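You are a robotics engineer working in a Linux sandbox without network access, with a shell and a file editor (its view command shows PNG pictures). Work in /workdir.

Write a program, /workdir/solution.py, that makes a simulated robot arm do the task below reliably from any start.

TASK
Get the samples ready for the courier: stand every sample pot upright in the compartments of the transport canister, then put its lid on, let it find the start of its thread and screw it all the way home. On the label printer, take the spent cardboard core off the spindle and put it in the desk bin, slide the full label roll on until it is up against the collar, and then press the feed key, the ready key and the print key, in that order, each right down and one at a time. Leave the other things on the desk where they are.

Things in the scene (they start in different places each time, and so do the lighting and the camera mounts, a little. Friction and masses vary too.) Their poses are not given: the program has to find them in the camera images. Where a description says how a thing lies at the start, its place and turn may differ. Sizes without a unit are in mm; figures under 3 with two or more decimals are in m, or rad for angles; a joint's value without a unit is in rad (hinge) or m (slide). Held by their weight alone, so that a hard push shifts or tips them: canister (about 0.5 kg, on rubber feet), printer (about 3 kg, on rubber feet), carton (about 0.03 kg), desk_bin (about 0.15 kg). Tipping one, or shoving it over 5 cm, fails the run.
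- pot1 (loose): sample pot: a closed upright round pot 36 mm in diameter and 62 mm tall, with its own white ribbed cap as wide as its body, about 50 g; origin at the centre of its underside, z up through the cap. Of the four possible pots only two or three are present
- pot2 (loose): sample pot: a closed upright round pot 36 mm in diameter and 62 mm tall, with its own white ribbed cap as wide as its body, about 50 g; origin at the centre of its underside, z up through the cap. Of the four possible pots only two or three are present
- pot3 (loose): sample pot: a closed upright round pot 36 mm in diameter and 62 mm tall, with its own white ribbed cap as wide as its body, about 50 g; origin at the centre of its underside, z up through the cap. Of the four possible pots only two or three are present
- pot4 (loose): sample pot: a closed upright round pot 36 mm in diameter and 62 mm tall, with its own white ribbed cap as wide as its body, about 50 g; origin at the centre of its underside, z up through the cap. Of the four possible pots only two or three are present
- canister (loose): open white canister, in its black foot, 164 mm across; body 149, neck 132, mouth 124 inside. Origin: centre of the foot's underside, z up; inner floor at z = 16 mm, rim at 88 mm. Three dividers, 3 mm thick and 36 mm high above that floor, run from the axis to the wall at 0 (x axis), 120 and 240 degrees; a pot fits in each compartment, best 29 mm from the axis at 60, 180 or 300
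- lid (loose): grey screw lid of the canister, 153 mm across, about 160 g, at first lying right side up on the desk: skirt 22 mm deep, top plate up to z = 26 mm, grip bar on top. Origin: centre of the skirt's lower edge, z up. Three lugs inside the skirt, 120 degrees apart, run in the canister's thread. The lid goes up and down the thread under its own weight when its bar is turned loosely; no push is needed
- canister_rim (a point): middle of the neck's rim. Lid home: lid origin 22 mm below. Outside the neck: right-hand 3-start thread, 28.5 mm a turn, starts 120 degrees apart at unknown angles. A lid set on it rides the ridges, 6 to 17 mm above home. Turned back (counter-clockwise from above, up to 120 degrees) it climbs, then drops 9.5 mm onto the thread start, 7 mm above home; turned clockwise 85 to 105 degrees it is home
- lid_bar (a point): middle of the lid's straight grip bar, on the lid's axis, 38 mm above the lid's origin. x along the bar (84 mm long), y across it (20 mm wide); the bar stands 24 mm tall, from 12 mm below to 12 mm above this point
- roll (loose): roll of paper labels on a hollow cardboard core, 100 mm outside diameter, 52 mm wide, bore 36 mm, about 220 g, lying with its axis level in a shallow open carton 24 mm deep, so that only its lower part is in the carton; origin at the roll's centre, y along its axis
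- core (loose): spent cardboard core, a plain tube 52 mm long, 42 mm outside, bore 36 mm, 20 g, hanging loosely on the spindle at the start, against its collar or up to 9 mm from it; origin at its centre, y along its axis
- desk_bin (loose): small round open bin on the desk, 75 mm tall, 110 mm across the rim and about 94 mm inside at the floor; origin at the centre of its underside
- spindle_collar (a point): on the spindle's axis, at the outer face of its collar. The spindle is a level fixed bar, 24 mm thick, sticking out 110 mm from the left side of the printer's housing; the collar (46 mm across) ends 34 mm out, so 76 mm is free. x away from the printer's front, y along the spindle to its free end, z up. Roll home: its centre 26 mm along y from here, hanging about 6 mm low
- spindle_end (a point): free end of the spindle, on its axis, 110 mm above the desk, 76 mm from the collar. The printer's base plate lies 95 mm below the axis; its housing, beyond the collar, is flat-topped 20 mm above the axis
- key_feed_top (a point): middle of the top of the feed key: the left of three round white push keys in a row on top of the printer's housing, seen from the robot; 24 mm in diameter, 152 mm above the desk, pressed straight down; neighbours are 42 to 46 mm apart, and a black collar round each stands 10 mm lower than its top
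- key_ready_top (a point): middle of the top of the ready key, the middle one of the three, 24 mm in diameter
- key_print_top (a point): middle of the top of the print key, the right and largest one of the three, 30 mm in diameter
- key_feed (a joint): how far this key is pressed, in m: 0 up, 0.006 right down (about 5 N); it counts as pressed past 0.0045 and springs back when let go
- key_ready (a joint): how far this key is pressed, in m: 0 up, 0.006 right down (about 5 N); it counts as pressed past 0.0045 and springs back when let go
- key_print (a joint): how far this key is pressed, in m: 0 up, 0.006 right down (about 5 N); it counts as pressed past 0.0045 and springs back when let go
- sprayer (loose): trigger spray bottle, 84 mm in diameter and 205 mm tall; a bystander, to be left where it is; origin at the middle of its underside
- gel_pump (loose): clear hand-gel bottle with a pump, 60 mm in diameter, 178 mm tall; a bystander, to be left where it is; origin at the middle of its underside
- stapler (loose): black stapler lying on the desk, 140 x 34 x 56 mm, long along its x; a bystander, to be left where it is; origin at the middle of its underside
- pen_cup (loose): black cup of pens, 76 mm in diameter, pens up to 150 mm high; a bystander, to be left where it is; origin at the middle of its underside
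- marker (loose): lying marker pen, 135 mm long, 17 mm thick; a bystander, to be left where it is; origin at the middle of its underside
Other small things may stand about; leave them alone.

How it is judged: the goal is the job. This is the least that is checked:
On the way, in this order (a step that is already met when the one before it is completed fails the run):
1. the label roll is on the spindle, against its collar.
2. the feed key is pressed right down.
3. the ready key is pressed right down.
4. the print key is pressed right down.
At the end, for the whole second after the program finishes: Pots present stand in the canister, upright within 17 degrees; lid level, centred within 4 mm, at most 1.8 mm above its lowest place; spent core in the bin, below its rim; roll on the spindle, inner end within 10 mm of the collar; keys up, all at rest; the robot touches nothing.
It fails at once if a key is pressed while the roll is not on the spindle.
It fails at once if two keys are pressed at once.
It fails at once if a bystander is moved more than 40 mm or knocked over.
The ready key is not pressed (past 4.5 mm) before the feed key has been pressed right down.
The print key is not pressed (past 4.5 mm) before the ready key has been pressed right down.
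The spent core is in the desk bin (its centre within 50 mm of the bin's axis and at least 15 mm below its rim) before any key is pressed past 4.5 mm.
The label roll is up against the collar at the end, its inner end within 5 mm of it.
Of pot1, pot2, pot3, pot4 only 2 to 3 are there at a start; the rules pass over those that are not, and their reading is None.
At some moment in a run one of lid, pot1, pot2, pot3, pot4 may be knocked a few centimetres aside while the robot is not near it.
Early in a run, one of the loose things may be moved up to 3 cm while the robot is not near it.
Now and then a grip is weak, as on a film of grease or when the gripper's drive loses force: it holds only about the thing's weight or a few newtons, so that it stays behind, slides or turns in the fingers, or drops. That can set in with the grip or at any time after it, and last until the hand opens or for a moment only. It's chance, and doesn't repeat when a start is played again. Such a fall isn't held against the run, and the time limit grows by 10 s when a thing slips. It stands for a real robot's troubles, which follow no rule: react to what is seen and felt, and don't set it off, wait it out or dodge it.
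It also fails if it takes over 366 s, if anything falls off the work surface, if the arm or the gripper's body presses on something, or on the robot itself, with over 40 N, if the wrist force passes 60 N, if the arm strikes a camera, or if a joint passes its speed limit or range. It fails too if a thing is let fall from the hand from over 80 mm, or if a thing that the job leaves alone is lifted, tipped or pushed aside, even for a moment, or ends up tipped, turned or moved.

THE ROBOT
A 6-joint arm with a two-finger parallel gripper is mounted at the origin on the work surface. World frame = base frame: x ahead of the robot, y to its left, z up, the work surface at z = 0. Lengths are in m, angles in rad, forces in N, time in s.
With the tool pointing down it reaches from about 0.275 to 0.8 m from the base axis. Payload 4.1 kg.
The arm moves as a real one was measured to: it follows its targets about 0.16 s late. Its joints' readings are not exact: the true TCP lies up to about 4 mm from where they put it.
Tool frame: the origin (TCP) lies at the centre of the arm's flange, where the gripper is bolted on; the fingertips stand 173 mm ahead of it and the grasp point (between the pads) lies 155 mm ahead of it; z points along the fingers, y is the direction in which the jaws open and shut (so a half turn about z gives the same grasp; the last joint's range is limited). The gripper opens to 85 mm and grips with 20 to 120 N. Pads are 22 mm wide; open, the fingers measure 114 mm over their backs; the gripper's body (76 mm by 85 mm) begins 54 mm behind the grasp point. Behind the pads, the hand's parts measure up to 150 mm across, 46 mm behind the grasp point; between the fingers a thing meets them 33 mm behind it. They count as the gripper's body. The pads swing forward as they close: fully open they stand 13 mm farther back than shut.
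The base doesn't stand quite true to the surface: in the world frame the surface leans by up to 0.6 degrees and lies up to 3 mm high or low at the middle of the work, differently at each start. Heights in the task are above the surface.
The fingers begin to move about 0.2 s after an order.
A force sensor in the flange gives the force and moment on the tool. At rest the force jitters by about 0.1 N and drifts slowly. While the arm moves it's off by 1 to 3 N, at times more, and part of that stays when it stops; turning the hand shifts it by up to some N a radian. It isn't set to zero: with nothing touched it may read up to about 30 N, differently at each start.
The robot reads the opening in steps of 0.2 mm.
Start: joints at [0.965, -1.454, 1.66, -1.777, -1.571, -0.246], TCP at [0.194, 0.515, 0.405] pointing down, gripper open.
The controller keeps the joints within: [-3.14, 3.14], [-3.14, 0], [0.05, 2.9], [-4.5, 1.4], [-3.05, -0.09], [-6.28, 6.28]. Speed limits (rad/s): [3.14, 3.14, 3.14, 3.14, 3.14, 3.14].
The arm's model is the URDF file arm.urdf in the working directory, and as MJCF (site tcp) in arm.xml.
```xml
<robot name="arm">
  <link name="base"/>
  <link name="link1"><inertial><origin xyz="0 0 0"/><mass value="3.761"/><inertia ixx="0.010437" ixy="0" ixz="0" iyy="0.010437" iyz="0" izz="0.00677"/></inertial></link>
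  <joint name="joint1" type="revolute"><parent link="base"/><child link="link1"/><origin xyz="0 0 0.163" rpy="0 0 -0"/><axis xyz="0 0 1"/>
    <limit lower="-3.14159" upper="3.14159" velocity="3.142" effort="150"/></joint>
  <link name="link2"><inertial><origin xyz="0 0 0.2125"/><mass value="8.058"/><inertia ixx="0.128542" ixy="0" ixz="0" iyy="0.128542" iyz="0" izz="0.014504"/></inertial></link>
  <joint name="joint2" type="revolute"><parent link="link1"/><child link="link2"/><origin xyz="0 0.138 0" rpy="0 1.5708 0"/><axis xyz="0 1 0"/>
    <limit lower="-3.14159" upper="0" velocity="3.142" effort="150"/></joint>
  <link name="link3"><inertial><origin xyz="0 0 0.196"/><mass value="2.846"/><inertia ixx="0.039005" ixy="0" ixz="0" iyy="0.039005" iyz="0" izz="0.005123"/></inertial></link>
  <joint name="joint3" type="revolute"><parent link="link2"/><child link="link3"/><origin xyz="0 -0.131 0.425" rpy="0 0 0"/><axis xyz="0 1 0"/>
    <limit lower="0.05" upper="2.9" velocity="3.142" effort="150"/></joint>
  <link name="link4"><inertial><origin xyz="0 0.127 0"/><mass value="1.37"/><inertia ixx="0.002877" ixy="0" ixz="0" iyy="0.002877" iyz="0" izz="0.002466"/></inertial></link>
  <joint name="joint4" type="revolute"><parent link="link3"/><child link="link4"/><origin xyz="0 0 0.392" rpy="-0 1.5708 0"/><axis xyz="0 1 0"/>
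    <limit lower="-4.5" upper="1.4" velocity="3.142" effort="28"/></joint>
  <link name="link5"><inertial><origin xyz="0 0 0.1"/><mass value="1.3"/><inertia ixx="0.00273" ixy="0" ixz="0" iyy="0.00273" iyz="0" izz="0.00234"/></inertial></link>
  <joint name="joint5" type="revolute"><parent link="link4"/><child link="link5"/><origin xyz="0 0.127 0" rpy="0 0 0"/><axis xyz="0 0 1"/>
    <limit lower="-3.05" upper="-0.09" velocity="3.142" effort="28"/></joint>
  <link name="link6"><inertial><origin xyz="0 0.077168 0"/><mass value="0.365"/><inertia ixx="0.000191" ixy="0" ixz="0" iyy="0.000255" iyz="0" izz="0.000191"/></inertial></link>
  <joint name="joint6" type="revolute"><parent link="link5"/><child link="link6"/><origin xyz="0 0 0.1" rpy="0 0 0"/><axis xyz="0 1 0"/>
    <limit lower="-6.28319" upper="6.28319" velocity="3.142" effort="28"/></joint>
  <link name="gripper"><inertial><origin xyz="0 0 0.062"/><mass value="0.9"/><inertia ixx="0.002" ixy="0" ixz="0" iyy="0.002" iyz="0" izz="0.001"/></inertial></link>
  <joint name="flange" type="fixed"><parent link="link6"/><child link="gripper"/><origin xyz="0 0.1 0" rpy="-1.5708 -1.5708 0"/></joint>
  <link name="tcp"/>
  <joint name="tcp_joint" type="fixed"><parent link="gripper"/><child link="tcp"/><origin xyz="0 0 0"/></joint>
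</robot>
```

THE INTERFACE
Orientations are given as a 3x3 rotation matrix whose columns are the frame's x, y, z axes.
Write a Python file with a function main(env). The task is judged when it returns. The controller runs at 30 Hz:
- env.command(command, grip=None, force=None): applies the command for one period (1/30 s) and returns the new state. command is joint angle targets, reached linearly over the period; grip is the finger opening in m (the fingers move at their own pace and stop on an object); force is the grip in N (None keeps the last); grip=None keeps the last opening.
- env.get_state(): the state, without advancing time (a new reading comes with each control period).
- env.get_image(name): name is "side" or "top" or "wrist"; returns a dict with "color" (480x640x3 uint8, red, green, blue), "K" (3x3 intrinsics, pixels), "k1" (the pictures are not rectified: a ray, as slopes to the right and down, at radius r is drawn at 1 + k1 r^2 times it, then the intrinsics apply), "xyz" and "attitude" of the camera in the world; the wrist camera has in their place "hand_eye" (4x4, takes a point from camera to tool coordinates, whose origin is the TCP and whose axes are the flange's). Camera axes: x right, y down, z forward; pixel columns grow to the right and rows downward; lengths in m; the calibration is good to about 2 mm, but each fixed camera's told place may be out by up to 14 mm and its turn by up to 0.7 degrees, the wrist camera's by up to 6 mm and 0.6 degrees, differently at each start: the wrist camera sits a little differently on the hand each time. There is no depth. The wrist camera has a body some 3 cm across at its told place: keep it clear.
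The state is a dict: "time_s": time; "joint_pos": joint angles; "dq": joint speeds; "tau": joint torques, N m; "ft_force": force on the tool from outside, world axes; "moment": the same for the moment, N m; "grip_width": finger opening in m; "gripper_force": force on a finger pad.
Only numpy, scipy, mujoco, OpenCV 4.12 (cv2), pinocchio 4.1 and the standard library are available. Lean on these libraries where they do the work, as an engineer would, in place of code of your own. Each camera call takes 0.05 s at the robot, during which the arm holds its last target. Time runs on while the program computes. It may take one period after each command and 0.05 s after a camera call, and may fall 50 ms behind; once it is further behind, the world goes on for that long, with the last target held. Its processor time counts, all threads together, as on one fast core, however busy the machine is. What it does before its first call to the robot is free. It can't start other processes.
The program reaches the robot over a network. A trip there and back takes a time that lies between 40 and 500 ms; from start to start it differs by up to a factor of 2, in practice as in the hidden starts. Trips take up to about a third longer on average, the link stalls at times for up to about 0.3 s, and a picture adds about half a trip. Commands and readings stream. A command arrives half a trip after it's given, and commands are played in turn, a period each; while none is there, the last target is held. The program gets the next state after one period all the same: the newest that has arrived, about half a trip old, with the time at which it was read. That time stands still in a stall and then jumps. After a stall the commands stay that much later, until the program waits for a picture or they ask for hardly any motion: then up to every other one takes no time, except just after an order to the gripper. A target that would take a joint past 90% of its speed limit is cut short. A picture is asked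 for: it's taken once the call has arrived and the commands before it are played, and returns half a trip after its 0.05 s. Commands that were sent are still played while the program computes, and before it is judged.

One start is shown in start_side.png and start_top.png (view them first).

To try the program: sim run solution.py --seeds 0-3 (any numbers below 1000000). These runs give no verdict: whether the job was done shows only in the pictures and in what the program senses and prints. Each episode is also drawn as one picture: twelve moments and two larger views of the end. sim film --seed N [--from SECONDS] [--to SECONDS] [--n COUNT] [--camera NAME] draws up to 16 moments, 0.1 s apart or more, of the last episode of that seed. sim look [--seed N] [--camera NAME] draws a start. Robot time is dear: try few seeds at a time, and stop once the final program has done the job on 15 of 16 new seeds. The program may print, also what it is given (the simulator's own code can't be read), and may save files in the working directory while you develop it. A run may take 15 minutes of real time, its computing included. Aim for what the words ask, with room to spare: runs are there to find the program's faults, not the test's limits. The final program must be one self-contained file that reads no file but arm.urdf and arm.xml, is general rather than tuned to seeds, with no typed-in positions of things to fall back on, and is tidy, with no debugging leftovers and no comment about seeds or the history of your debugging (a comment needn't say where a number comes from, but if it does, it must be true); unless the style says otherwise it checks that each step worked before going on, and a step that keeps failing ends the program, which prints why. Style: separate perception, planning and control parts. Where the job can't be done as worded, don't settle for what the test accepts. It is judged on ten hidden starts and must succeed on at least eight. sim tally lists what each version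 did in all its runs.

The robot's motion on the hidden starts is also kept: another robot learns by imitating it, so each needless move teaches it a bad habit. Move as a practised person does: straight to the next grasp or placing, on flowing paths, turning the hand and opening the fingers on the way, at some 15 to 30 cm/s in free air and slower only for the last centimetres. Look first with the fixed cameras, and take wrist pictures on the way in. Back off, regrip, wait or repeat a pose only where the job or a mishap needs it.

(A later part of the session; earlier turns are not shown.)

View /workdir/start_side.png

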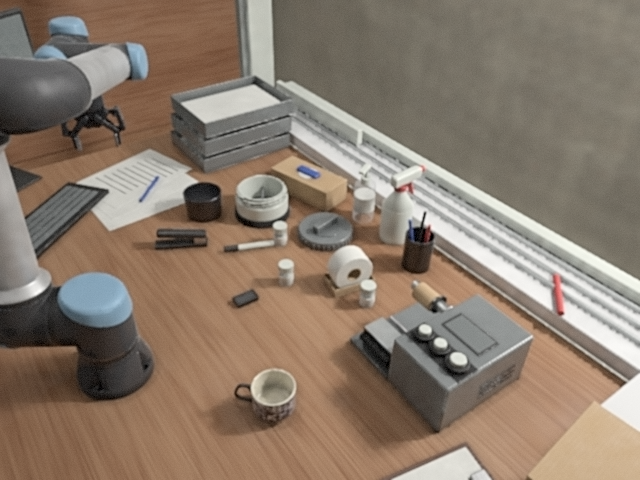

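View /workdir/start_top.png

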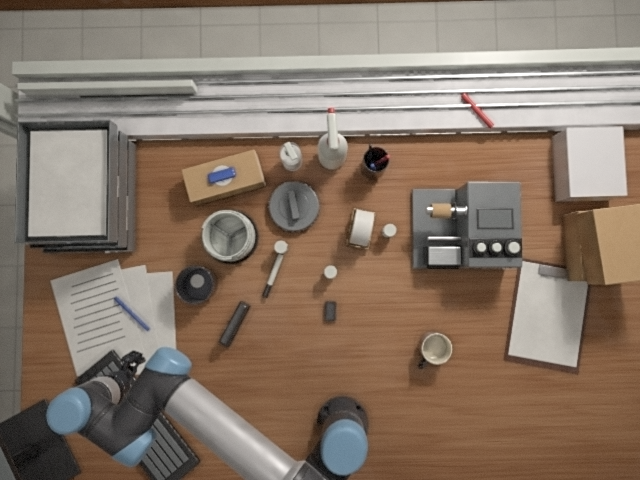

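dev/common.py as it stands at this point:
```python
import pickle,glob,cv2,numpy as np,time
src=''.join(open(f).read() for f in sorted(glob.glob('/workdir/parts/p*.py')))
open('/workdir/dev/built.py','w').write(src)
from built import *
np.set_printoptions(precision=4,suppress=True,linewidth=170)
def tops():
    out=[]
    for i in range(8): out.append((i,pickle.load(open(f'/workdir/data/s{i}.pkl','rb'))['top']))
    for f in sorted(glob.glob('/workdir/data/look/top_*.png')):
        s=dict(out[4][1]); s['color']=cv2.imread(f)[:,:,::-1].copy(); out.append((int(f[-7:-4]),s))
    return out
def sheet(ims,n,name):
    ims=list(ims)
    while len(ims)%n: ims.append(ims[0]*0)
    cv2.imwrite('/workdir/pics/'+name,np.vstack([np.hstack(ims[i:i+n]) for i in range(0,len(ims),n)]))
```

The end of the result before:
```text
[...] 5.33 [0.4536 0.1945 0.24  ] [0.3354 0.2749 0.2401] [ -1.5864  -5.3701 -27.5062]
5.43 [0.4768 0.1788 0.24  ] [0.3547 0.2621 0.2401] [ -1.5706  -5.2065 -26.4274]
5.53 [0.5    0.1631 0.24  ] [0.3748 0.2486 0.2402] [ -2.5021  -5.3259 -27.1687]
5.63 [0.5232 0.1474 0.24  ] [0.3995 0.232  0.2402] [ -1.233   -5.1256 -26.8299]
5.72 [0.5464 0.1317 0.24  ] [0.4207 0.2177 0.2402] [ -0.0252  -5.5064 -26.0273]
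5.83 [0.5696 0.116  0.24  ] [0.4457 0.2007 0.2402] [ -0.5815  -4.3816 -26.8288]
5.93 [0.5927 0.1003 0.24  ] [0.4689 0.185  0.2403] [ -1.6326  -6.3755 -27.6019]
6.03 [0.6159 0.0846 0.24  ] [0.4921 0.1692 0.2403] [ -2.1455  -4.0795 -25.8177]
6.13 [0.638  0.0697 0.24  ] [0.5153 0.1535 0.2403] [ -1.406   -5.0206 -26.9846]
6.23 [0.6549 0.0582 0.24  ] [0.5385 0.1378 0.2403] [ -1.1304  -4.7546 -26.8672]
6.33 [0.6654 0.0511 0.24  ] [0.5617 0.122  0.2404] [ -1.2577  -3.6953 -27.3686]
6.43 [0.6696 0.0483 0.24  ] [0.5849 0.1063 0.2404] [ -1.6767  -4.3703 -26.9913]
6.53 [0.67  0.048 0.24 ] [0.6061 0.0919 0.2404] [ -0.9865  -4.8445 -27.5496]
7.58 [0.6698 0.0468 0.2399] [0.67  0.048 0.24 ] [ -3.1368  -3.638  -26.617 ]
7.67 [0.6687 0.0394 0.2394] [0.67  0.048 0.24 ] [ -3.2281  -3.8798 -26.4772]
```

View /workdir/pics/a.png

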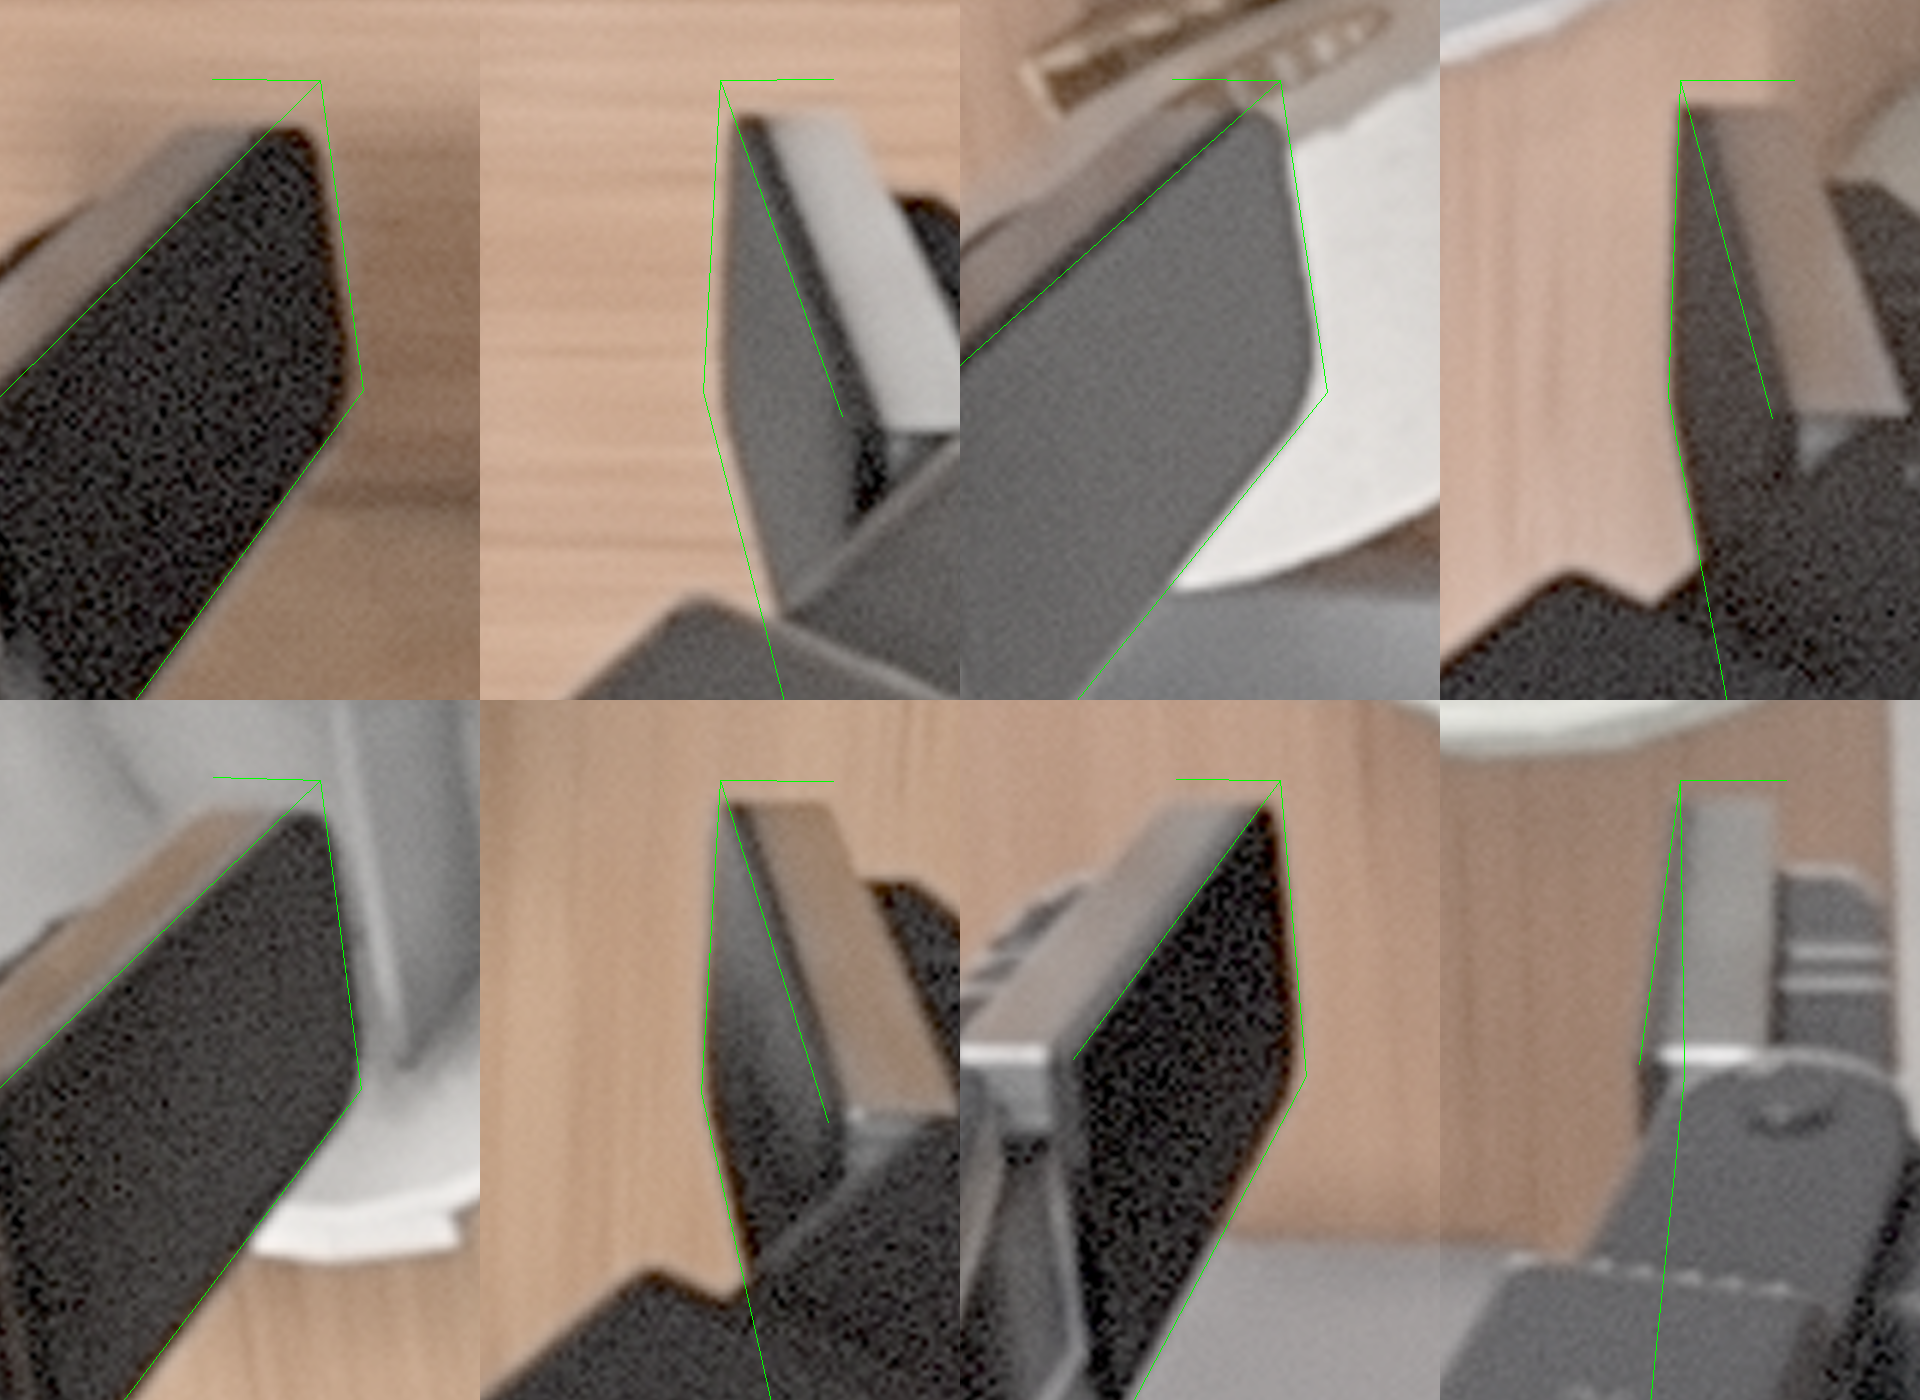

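```bash
cd /workdir; cat > parts/p1b.py <<'E'
def circle(centre, radius, axis=UP, count=48):
    u = np.cross(axis, UP if abs(axis[2]) < 0.7 else heading(0.0))
    u /= np.linalg.norm(u)
    angles = np.arange(count)[:, None] * 2 * np.pi / count
    return centre + radius * (np.cos(angles) * u + np.sin(angles) * np.cross(axis, u))


def cylinder(centre, radius, length, axis=UP):
    ring = circle(centre, radius, axis)
    return np.concatenate([ring - axis * length / 2, ring + axis * length / 2])


def outline_samples(picture, parts):
    """Points along the outlines of convex parts, as weights on the vertices, with normals."""
    weights, normals, first = [], [], 0
    total = sum(map(len, parts))
    for part in parts:
        pixels = picture.project(part)
        a = cv2.convexHull(pixels.astype(np.float32), returnPoints=False)[:, 0]
        b = np.roll(a, -1)
        sides = pixels[b] - pixels[a]
        lengths = np.linalg.norm(sides, axis=1) + 1e-9
        ends = np.cumsum(lengths)
        along = np.arange(0.5, ends[-1], max(2.0, ends[-1] / 240))
        side = np.searchsorted(ends, along)
        left = (ends[side] - along) / lengths[side]
        weight = np.zeros((len(along), total))
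        weight[np.arange(len(along)), first + a[side]] = left
        weight[np.arange(len(along)), first + b[side]] = 1 - left
        weights.append(weight)
        normals.append(sides[side, ::-1] * [1, -1] / lengths[side, None])
        first += len(part)
    return np.concatenate(weights), np.concatenate(normals)


def fit_outline(picture, layer, shape, guess, spread, reaches=(8, 4, 2), contrast=2.0, signed=True, keep=None):
    """Adjust a shape's parameters until its outline lies on the picture's edges.

    shape(parameters) gives a list of convex parts, as vertices. The layer is an image that
    is higher inside the outline than outside it, unless signed is false. Spread says how far
    each guess may be out; keep(points) selects the stretches of outline that can be seen.
    Returns the parameters and the share of the visible outline that found an edge.
    """
    guess, spread = np.asarray(guess, float), np.asarray(spread, float)
    found, share = guess, 0.0
    for reach in reaches:
        parts = shape(found)
        weights, normals = outline_samples(picture, parts)
        points = weights @ np.concatenate(parts)
        offsets = np.arange(-reach - 1, reach + 1.1, 0.5)
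        lines = picture.project(points)[:, None] + offsets[:, None] * normals[:, None]
        usable = picture.sample(lines, picture.visible).min(1) > 0.99
        if keep is not None:
            usable &= keep(points)
        profile = picture.sample(lines, layer)
        fall = (profile[:, :-4] - profile[:, 4:]) / 2
        fall = fall if signed else abs(fall)
        offsets = offsets[2:-2]
        best = (fall * np.exp(-0.5 * (offsets / reach) ** 2))[:, 1:-1].argmax(1) + 1
        rows = np.arange(len(best))
        for _ in range(2):
            best = np.clip(best + fall[rows[:, None], best[:, None] + [-1, 0, 1]].argmax(1) - 1, 1, len(offsets) - 2)
        before, peak, after = (fall[rows, best + i] for i in (-1, 0, 1))
        edge = usable & (peak > contrast) & (peak >= np.maximum(before, after))
        if edge.sum() < 10:
            return found, 0.0
        shift = offsets[best] + 0.25 * (after - before) / np.maximum(2 * peak - before - after, 1e-6)
        target = ((picture.project(points) * normals).sum(1) + shift)[edge]
        weights, normals = weights[edge], normals[edge]

        def misses(parameters):
            return (picture.project(weights @ np.concatenate(shape(parameters))) * normals).sum(1) - target

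        def residuals(parameters):
            miss = misses(parameters)
            return np.r_[0.5 * miss / np.sqrt(1 + (2.5 * miss / reach) ** 2), (parameters - guess) / spread]

        found = least_squares(residuals, found, x_scale=spread, ftol=1e-4, max_nfev=10).x
        share = (abs(misses(found)) < 1.0).sum() / usable.sum()
    return found, share


def pad_boxes(opening):
    """The outer 30 mm of both finger pads, in the tool frame."""
    tip = GRASP_DEPTH + tip_reach(opening) + PAD_FIX[0]
    return [np.array([(x, side * (opening / 2 + y), z) for x in (-PAD_WIDTH / 2 - PAD_FIX[1], PAD_WIDTH / 2 + PAD_FIX[1])
                      for y in (PAD_FIX[2], 0.0072 + PAD_FIX[3]) for z in (tip - 0.030, tip)]) for side in (-1, 1)]

PAD_FIX = np.zeros(4)

E
cat > dev/t4.py <<'E'
from common import *
import built
k=Kinematics()
def calib(im,w,he,free=False):
    p=Picture(im,he); dark=-np.sqrt(p.color[...,0]+4)*16
    def shape(x):
        if free: built.PAD_FIX[:]=x[6:]
        R=Rotation.from_rotvec(x[3:6]).as_matrix()
        return [(b-p.eye-x[:3])@R+p.eye for b in pad_boxes(w)]
    tip=GRASP_DEPTH+tip_reach(w)
    x,sh=fit_outline(p,dark,shape,np.zeros(10),[1e-6]*6+[.002]*4 if free else [.003]*3+[.004]*3+[1e-6]*4,(10,5,3,2),keep=lambda P:P[:,2]>tip-.02)
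    return x,sh
for sd in range(4):
    d=pickle.load(open(f'../data/g{sd}.pkl','rb'))
    for i in (1,5,8,11,9,10,14):
        n,im,s=d['log'][i]; x,sh=calib(im,s['grip_width'],d['he'],True); print(sd,s['grip_width'],x[6:]*1e3,'%.2f'%sh)
    for i in (5,6,7,8,2,9,10):
        n,im,s=d['log'][i]; p=Picture(im,k.frame(s['joint_pos'])@d['he']); p.visible[295:]=0
        v=PlanView(p,d[n],.15,.002); c=v.peaks((lid_score if n=='lid' else canister_score)(v),.1)[0][1]
        if n=='lid': x,sh=fit_outline(p,p.color[...,2]-p.color[...,0]*p.wood[2]/p.wood[0],lambda x:[circle(x,.075)],c,[.005]*3)
        else: x,sh=fit_outline(p,-p.color.mean(-1),lambda x:[circle(x,.062)],c,[.005]*3,(5,3,2))
        print('   ',n,c*1e3,x*1e3,'%.2f'%sh)
E
cd dev; python t4.py
```

```text
0 0.085428 [-0.7452 -1.8743  0.4586  0.5127] 0.64
0 0.085428 [-0.2688 -0.9018  0.6822 -0.5505] 0.61
0 0.085428 [-0.9483 -2.0446  0.4708  0.4689] 0.69
0 0.08505 [-0.6256 -1.9095  0.426   0.4747] 0.64
0 0.035910000000000004 [-2.6907 -0.9587 -0.4022 -0.5843] 0.63
0 0.020034 [-1.735  -1.6542 -0.1241 -0.1238] 0.50
0 0.051975 [ 0.5436  0.9055  0.5991 -2.2032] 0.63
    lid [514. 413.  26.] [515.4583 413.1159  29.0985] 0.93
    lid [514. 413.  26.] [514.3036 414.0931  34.9604] 0.83
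    lid [514. 413.  26.] [514.5701 413.1319  34.9917] 0.75
    lid [514. 413.  26.] [515.1072 413.8608  29.2698] 0.84
    can [664. -27.  88.] [663.0375 -28.1245  95.1781] 0.88
    can [664. -29.  88.] [663.0889 -28.7352  95.3811] 0.88
    can [666. -29.  88.] [663.6166 -28.2551  94.8563] 1.00
1 0.085428 [-0.5195 -1.292  -0.1678  0.5192] 0.64
1 0.085428 [-1.1832 -0.7861 -0.34   -0.9693] 0.74
1 0.085428 [-1.4313 -0.9103 -0.4052 -0.3402] 0.79
1 0.08505 [-1.2992 -0.873  -0.4746 -0.577 ] 0.70
1 0.035910000000000004 [-1.7864 -1.0798 -0.1181  0.0559] 0.74
1 0.020034 [-1.1946 -1.0249  0.2145 -0.48  ] 0.60
1 0.051975 [ 0.0517 -0.0538  0.2075  0.4936] 0.62
    lid [673. 119.  26.] [674.8832 117.5449  21.0617] 0.90
    lid [675. 119.  26.] [674.029  117.4293  22.261 ] 0.93
    lid [675. 119.  26.] [674.2269 119.5034  27.7232] 0.74
    lid [673. 119.  26.] [673.0542 119.1095  27.4738] 0.86
    can [511. 420.  88.] [511.1867 419.7769  90.5479] 0.92
    can [511. 418.  88.] [511.2365 419.6296  90.7083] 0.99
    can [513. 418.  88.] [511.6117 419.9021  91.1161] 1.00
2 0.085428 [ 0.2158 -1.5636 -0.0773 -0.0374] 0.63
2 0.085428 [ 0.1217  0.0009 -0.1723 -1.0746] 0.54
2 0.085428 [ 0.1593 -1.5782 -0.217  -0.3996] 0.63
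2 0.08505 [ 0.5669 -1.6871 -0.1156 -0.1629] 0.67
2 0.035910000000000004 [-0.9773 -1.0957 -0.4041  1.4016] 0.64
2 0.020034 [-1.2962 -1.2035 -0.4442 -0.3041] 0.60
2 0.051975 [ 0.6509 -2.2424  0.11    0.5737] 0.58
    lid [476. 286.  26.] [474.8128 286.512   29.5061] 0.86
    lid [476. 286.  26.] [476.3486 286.9661  29.2791] 0.85
    lid [476. 286.  26.] [476.7275 285.9704  29.0991] 0.87
    lid [476. 286.  26.] [475.4222 285.5012  29.4799] 0.86
    can [638.  44.  88.] [639.1326  43.5047  89.6828] 0.88
    can [640.  42.  88.] [639.2061  43.3367  90.1106] 0.97
    can [642.  44.  88.] [639.3357  43.7435  89.2612] 1.00
3 0.085428 [-2.419  -0.8927  0.3295  0.9128] 0.75
3 0.085428 [-2.4413 -0.9435  0.2385  0.0262] 0.70
3 0.085428 [-2.3556 -0.8072  0.289  -0.1001] 0.74
3 0.08505 [-2.2081 -0.7652  0.3122  0.5683] 0.74
3 0.035910000000000004 [-1.9509 -1.0435  0.3284  0.4792] 0.84
3 0.020034 [-0.8366  0.2875  0.1075 -0.5007] 0.28
3 0.051975 [-0.7455 -0.0639  0.7841  0.7144] 0.65
    lid [694. 111.  26.] [696.0101 110.4901  26.2928] 0.87
    lid [696. 111.  26.] [694.677  110.9837  30.7739] 0.76
    lid [694. 111.  26.] [695.0326 110.428   29.927 ] 0.79
    lid [696. 111.  26.] [695.7894 111.4122  26.6889] 0.87
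    can [581. 428.  88.] [579.9021 427.2975  93.1341] 0.79
    can [581. 426.  88.] [580.3356 427.1404  92.444 ] 0.83
    can [583. 426.  88.] [580.173  427.6676  92.0448] 0.99
```

```bash
cd /workdir; python - <<'E'
s=open('parts/p1b.py').read()
s=s[:s.index('def pad_boxes')]+'''def pad_shapes(opening):
    """The outer 30 mm of both finger pads, with their rounded corners, in the tool frame."""
    tip, half, corner = GRASP_DEPTH + tip_reach(opening) + PAD_FIX[0], PAD_WIDTH / 2 + PAD_FIX[4], 0.002 + PAD_FIX[1]
    profile = [(half, tip - 0.030), (half, tip - corner), (half - corner, tip)]
    return [np.array([(end * x, side * (opening / 2 + y), z) for x, z in profile
                      for end in (-1, 1) for y in (PAD_FIX[2], 0.0072 + PAD_FIX[3])]) for side in (-1, 1)]

PAD_FIX = np.zeros(5)

'''
open('parts/p1b.py','w').write(s)
E
cat > dev/t4.py <<'E'
from common import *
import built
k=Kinematics()
def calib(im,w,he,free=False):
    p=Picture(im,he); dark=-p.color[...,0]
    def shape(x):
        if free: built.PAD_FIX[:]=x[6:]
        R=Rotation.from_rotvec(x[3:6]).as_matrix()
        return [(b-p.eye-x[:3])@R+p.eye for b in pad_shapes(w)]
    tip=GRASP_DEPTH+tip_reach(w)
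    x,sh=fit_outline(p,dark,shape,np.zeros(11),[1e-6]*6+[.002]*5 if free else [.003]*3+[.004]*3+[1e-6]*5,(10,5,3,2),keep=lambda P:P[:,2]>tip-np.where(P[:,0]<0,.02,.008))
    return x,sh,p,shape(x)
ims=[]
for sd in range(4):
    d=pickle.load(open(f'../data/g{sd}.pkl','rb'))
    im=dict(d['log'][0][1]); im['color']=np.median([l[1]['color'] for l in d['log'][:9]],axis=0).astype('u1')
    for im in (d['log'][1][1],d['log'][5][1],d['log'][8][1],im):
        x,sh,p,parts=calib(im,.085428,d['he'],True); print(sd,x[6:]*1e3,'%.2f'%sh)
    S=6;big=cv2.resize(im['color'][:,:,::-1],None,fx=S,fy=S,interpolation=cv2.INTER_CUBIC)
    for sg,P in zip((-1,1),parts):
        u=cv2.convexHull(((p.project(P)+.5)*S-.5).round().astype('i4'));cv2.polylines(big,[u],True,(0,255,0),1)
        c=u[u[:,0,1].argmin(),0]; ims.append(big[c[1]-40:c[1]+560,c[0]-240:c[0]+240])
sheet(ims,4,'a.png')
E
cd dev; python t4.py
```

View /workdir/pics/a.png

```text
0 [-0.2344  1.1148  0.6087 -0.7374 -0.7287] 0.68
0 [-0.1473  1.1255  0.5909 -0.5961 -0.8248] 0.72
0 [-0.213   1.0688  0.6255 -0.1696 -1.016 ] 0.77
0 [-0.3013  0.9152  0.5729 -0.4404 -0.9732] 0.75
1 [-0.1412  0.96   -0.0376 -0.9906 -0.1958] 0.90
1 [-0.748   0.6137 -0.2267 -1.0439 -0.3674] 0.86
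1 [-0.905   0.7479 -0.3213 -0.8063 -0.5114] 0.96
1 [-1.0632  0.5439 -0.2959 -0.8985 -0.5204] 0.91
2 [ 0.3466  1.5212 -0.1082 -1.1329  0.1013] 0.86
2 [ 0.0572  1.2333 -0.3117 -1.0921  0.0254] 0.73
2 [ 0.1931  1.5547 -0.2743 -1.0483  0.1602] 0.78
2 [ 0.1806  1.6091 -0.2333 -1.0823  0.1619] 0.75
3 [-2.0134  0.3166  0.4074 -0.2066 -0.5321] 0.90
3 [-1.6954  0.7056  0.5401 -0.2979 -0.2273] 0.80
3 [-2.0674  0.1581  0.2995 -0.2282 -0.5457] 0.85
3 [-1.9613  0.472   0.3567 -0.195  -0.5205] 0.91
```

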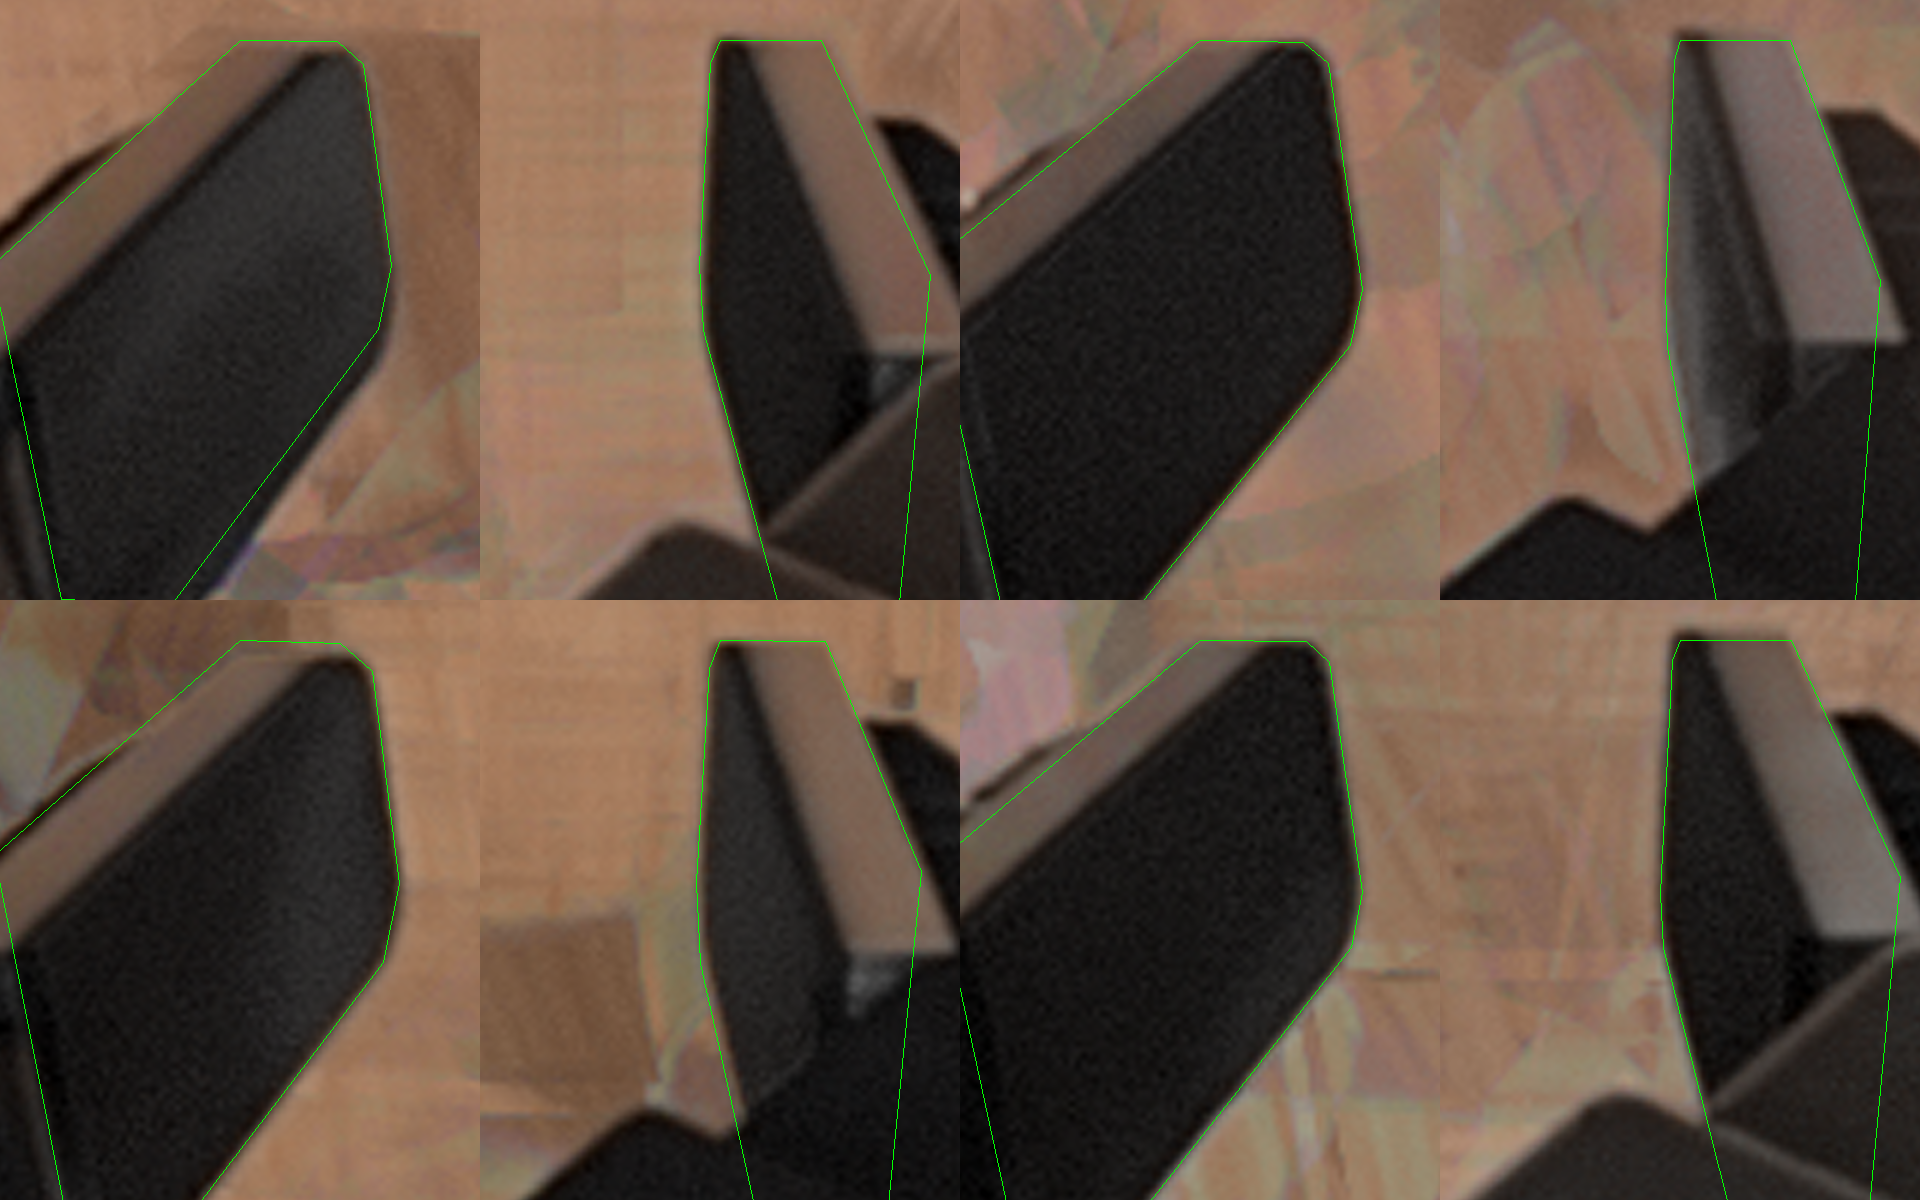

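```bash
cd /workdir; python - <<'E'
s=open('parts/p1b.py').read()
s=s[:s.index('def pad_shapes')]+'''def pad_shapes(opening):
    """The black rubber of both finger pads, with its rounded corners, in the tool frame."""
    tip, half, corner = GRASP_DEPTH + tip_reach(opening) - 0.0005, PAD_WIDTH / 2 - 0.0003, 0.003
    profile = [(half, tip - 0.036), (half, tip - corner), (half - corner, tip)]
    return [np.array([(end * x, side * (opening / 2 + y), z) for x, z in profile
                      for end in (-1, 1) for y in (0.0, 0.0015)]) for side in (-1, 1)]


def calibrate_on_fingers(shots, opening):
    """The wrist camera's place on the hand, from where the pads show in its pictures."""
    told = np.array(shots[0]["hand_eye"], float)
    picture = Picture(shots[0], told)
    dark = -40 * np.log(np.max([shot["color"][..., 0] for shot in shots], axis=0).astype(np.float32) + 25)
    pads = pad_shapes(opening)

    def shape(error):
        return [(pad - picture.eye - error[:3]) @ Rotation.from_rotvec(error[3:]).as_matrix() + picture.eye
                for pad in pads]

    def exposed(points):
        return points[:, 2] > pads[0][:, 2].max() - 0.024

    def edge_strength(error):
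        points = (weights @ np.concatenate(shape(error)))[shown]
        pairs = picture.sample(picture.project(points)[:, None] + [[-2.5], [2.5]] * normals[shown, None], dark)
        return np.clip(pairs[:, 0] - pairs[:, 1], -25, 25).mean()

    weights, normals = outline_samples(picture, pads)
    shown = exposed(weights @ np.concatenate(pads))
    steps = np.arange(-0.007, 0.0075, 0.001)
    rough = max((np.array([x, y, z, 0, 0, 0]) for x in steps for y in steps for z in steps[1::3]), key=edge_strength)
    error, share = fit_outline(picture, dark, shape, rough, [0.01] * 3 + [0.1 * DEG, 0.1 * DEG, 0.3 * DEG],
                               (5, 3, 2), keep=exposed)
    if share < 0.4:
        raise StepFailed("the finger pads cannot be made out in the wrist camera")
    hand_eye = told.copy()
    hand_eye[:3, :3] = Rotation.from_rotvec(error[3:]).as_matrix() @ told[:3, :3]
    hand_eye[:3, 3] += error[:3]
    log('calib',error[:3]*1e3,error[3:]/DEG,share)  #DEV
    return hand_eye


'''
open('parts/p1b.py','w').write(s)
open('parts/p0b.py','w').write('''def log(*a):  #DEV
    print(*[np.round(x,4) if isinstance(x,(float,np.ndarray,np.floating)) else x for x in a])  #DEV
np.set_printoptions(precision=4,suppress=True,linewidth=170)  #DEV
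''')
E
cat > dev/t4.py <<'E'
from common import *
k=Kinematics()
for sd in range(4):
    d=pickle.load(open(f'../data/g{sd}.pkl','rb'));L=d['log']
    print('BA',(d['he']-L[0][1]['hand_eye'])[:3,3]*1e3)
    for i in (0,2,3,4): t=time.time();he=calibrate_on_fingers([L[0][1],L[i][1]],.085428)
    print(time.time()-t)
    for i in (2,9,10):
      o=[]
      for H in (d['he'],he):
        n,im,s=L[i]; F=k.frame(s['joint_pos']);p=Picture(im,F@H); p.visible[295:]=0
        v=PlanView(p,d[n],.15,.002); c=v.peaks(canister_score(v),.1)[0][1]
        x,sh=fit_outline(p,-p.color.mean(-1),lambda x:[circle(x,.062)],c,[.005]*3,(5,3,2)); o.append(x)
      print('   ',o[1]*1e3,'tool err',(o[1]-o[0])@F[:3,:3]*1e3)
for sd in range(4,8): calibrate_on_fingers([pickle.load(open(f'../data/s{sd}.pkl','rb'))['wrist']],.085428)
E
cd dev; python t4.py
```

```text
BA [ 3.8119 -3.518  -0.7306]
calib [ 3.681  -2.8806  2.1943] [-0.0027  0.0002  0.1225] 0.9333
calib [ 3.7826 -2.8411  1.8723] [-0.0024 -0.0006  0.0852] 0.9853
calib [ 3.8356 -2.8193  1.8957] [-0.005  -0.0008  0.0934] 0.9779
calib [ 3.812  -2.658   1.7329] [-0.0151 -0.0001  0.172 ] 0.9779
0.16204261779785156
    [663.9216 -29.191   93.1952] tool err [-0.8841 -1.0664  1.9828]
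    [664.1326 -27.8328  93.3352] tool err [-0.9025 -1.0436  2.0459]
    [662.4757 -26.8112  92.9648] tool err [-1.1411 -1.4437  1.8915]
BA [2.6607 2.3956 0.2197]
calib [3.1138 2.9865 0.462 ] [0.0083 0.0005 0.0165] 0.9429
calib [3.5142 3.1224 0.1273] [ 0.0024 -0.0001 -0.0027] 0.9716
calib [ 3.6064  3.362  -0.2603] [-0.0124  0.0003  0.0473] 0.8944
calib [3.2332 3.2567 0.1367] [-0.0058  0.0004  0.0922] 0.9716
0.12367987632751465
    [511.8136 419.8034  91.1816] tool err [-0.6269  0.0265 -0.6336]
    [511.0636 420.2397  91.2335] tool err [-0.6101  0.1728 -0.5252]
    [510.551  419.8819  91.4821] tool err [-1.0607  0.0202 -0.366 ]
BA [ 4.5623 -1.9305 -0.5756]
calib [ 4.7105 -2.0892 -1.3675] [ 0.0161  0.0019 -0.1603] 0.8392
calib [ 4.9955 -1.8306 -1.8708] [ 0.0147  0.0023 -0.12  ] 0.9034
calib [ 4.9851 -1.8707 -1.7664] [ 0.0164  0.0008 -0.1348] 0.9041
calib [ 4.968  -1.649  -2.3736] [ 0.0167  0.0019 -0.0685] 0.8699
0.12240910530090332
    [639.4607  44.8963  91.5291] tool err [-0.328   1.3916 -1.8463]
    [637.9211  43.8384  92.0427] tool err [-0.5017  1.285  -1.9321]
    [638.676   42.3122  91.2295] tool err [-0.6595  1.4313 -1.9684]
BA [ 1.444  -1.9225 -0.5532]
calib [ 0.1377 -1.2766  2.6518] [-0.0011 -0.      0.0408] 0.8657
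calib [ 0.4029 -0.9539  2.063 ] [-0.0018  0.0007  0.0678] 0.9191
calib [ 0.1318 -1.1891  2.5625] [-0.0027  0.0006  0.0812] 0.8872
calib [ 0.1649 -1.2674  2.4743] [ 0.0017 -0.0001 -0.0153] 0.9023
0.14247608184814453
    [581.2336 426.7921  90.1926] tool err [-1.3316 -0.5053  2.9415]
    [580.8946 428.4052  89.5494] tool err [-1.2648 -0.559   2.8946]
    [578.9735 428.3403  89.3441] tool err [-1.1997 -0.6726  2.7007]
calib [-0.3404 -0.8765 -5.0061] [0.0078 0.0004 0.1069] 0.9139
calib [-3.7614 -2.6059 -2.9469] [ 0.0145  0.0016 -0.1536] 0.7945
calib [ 0.8562 -2.874   4.2721] [0.0048 0.001  0.0353] 0.9846
calib [0.7231 0.6078 1.1926] [0.0045 0.002  0.0639] 0.8696
```

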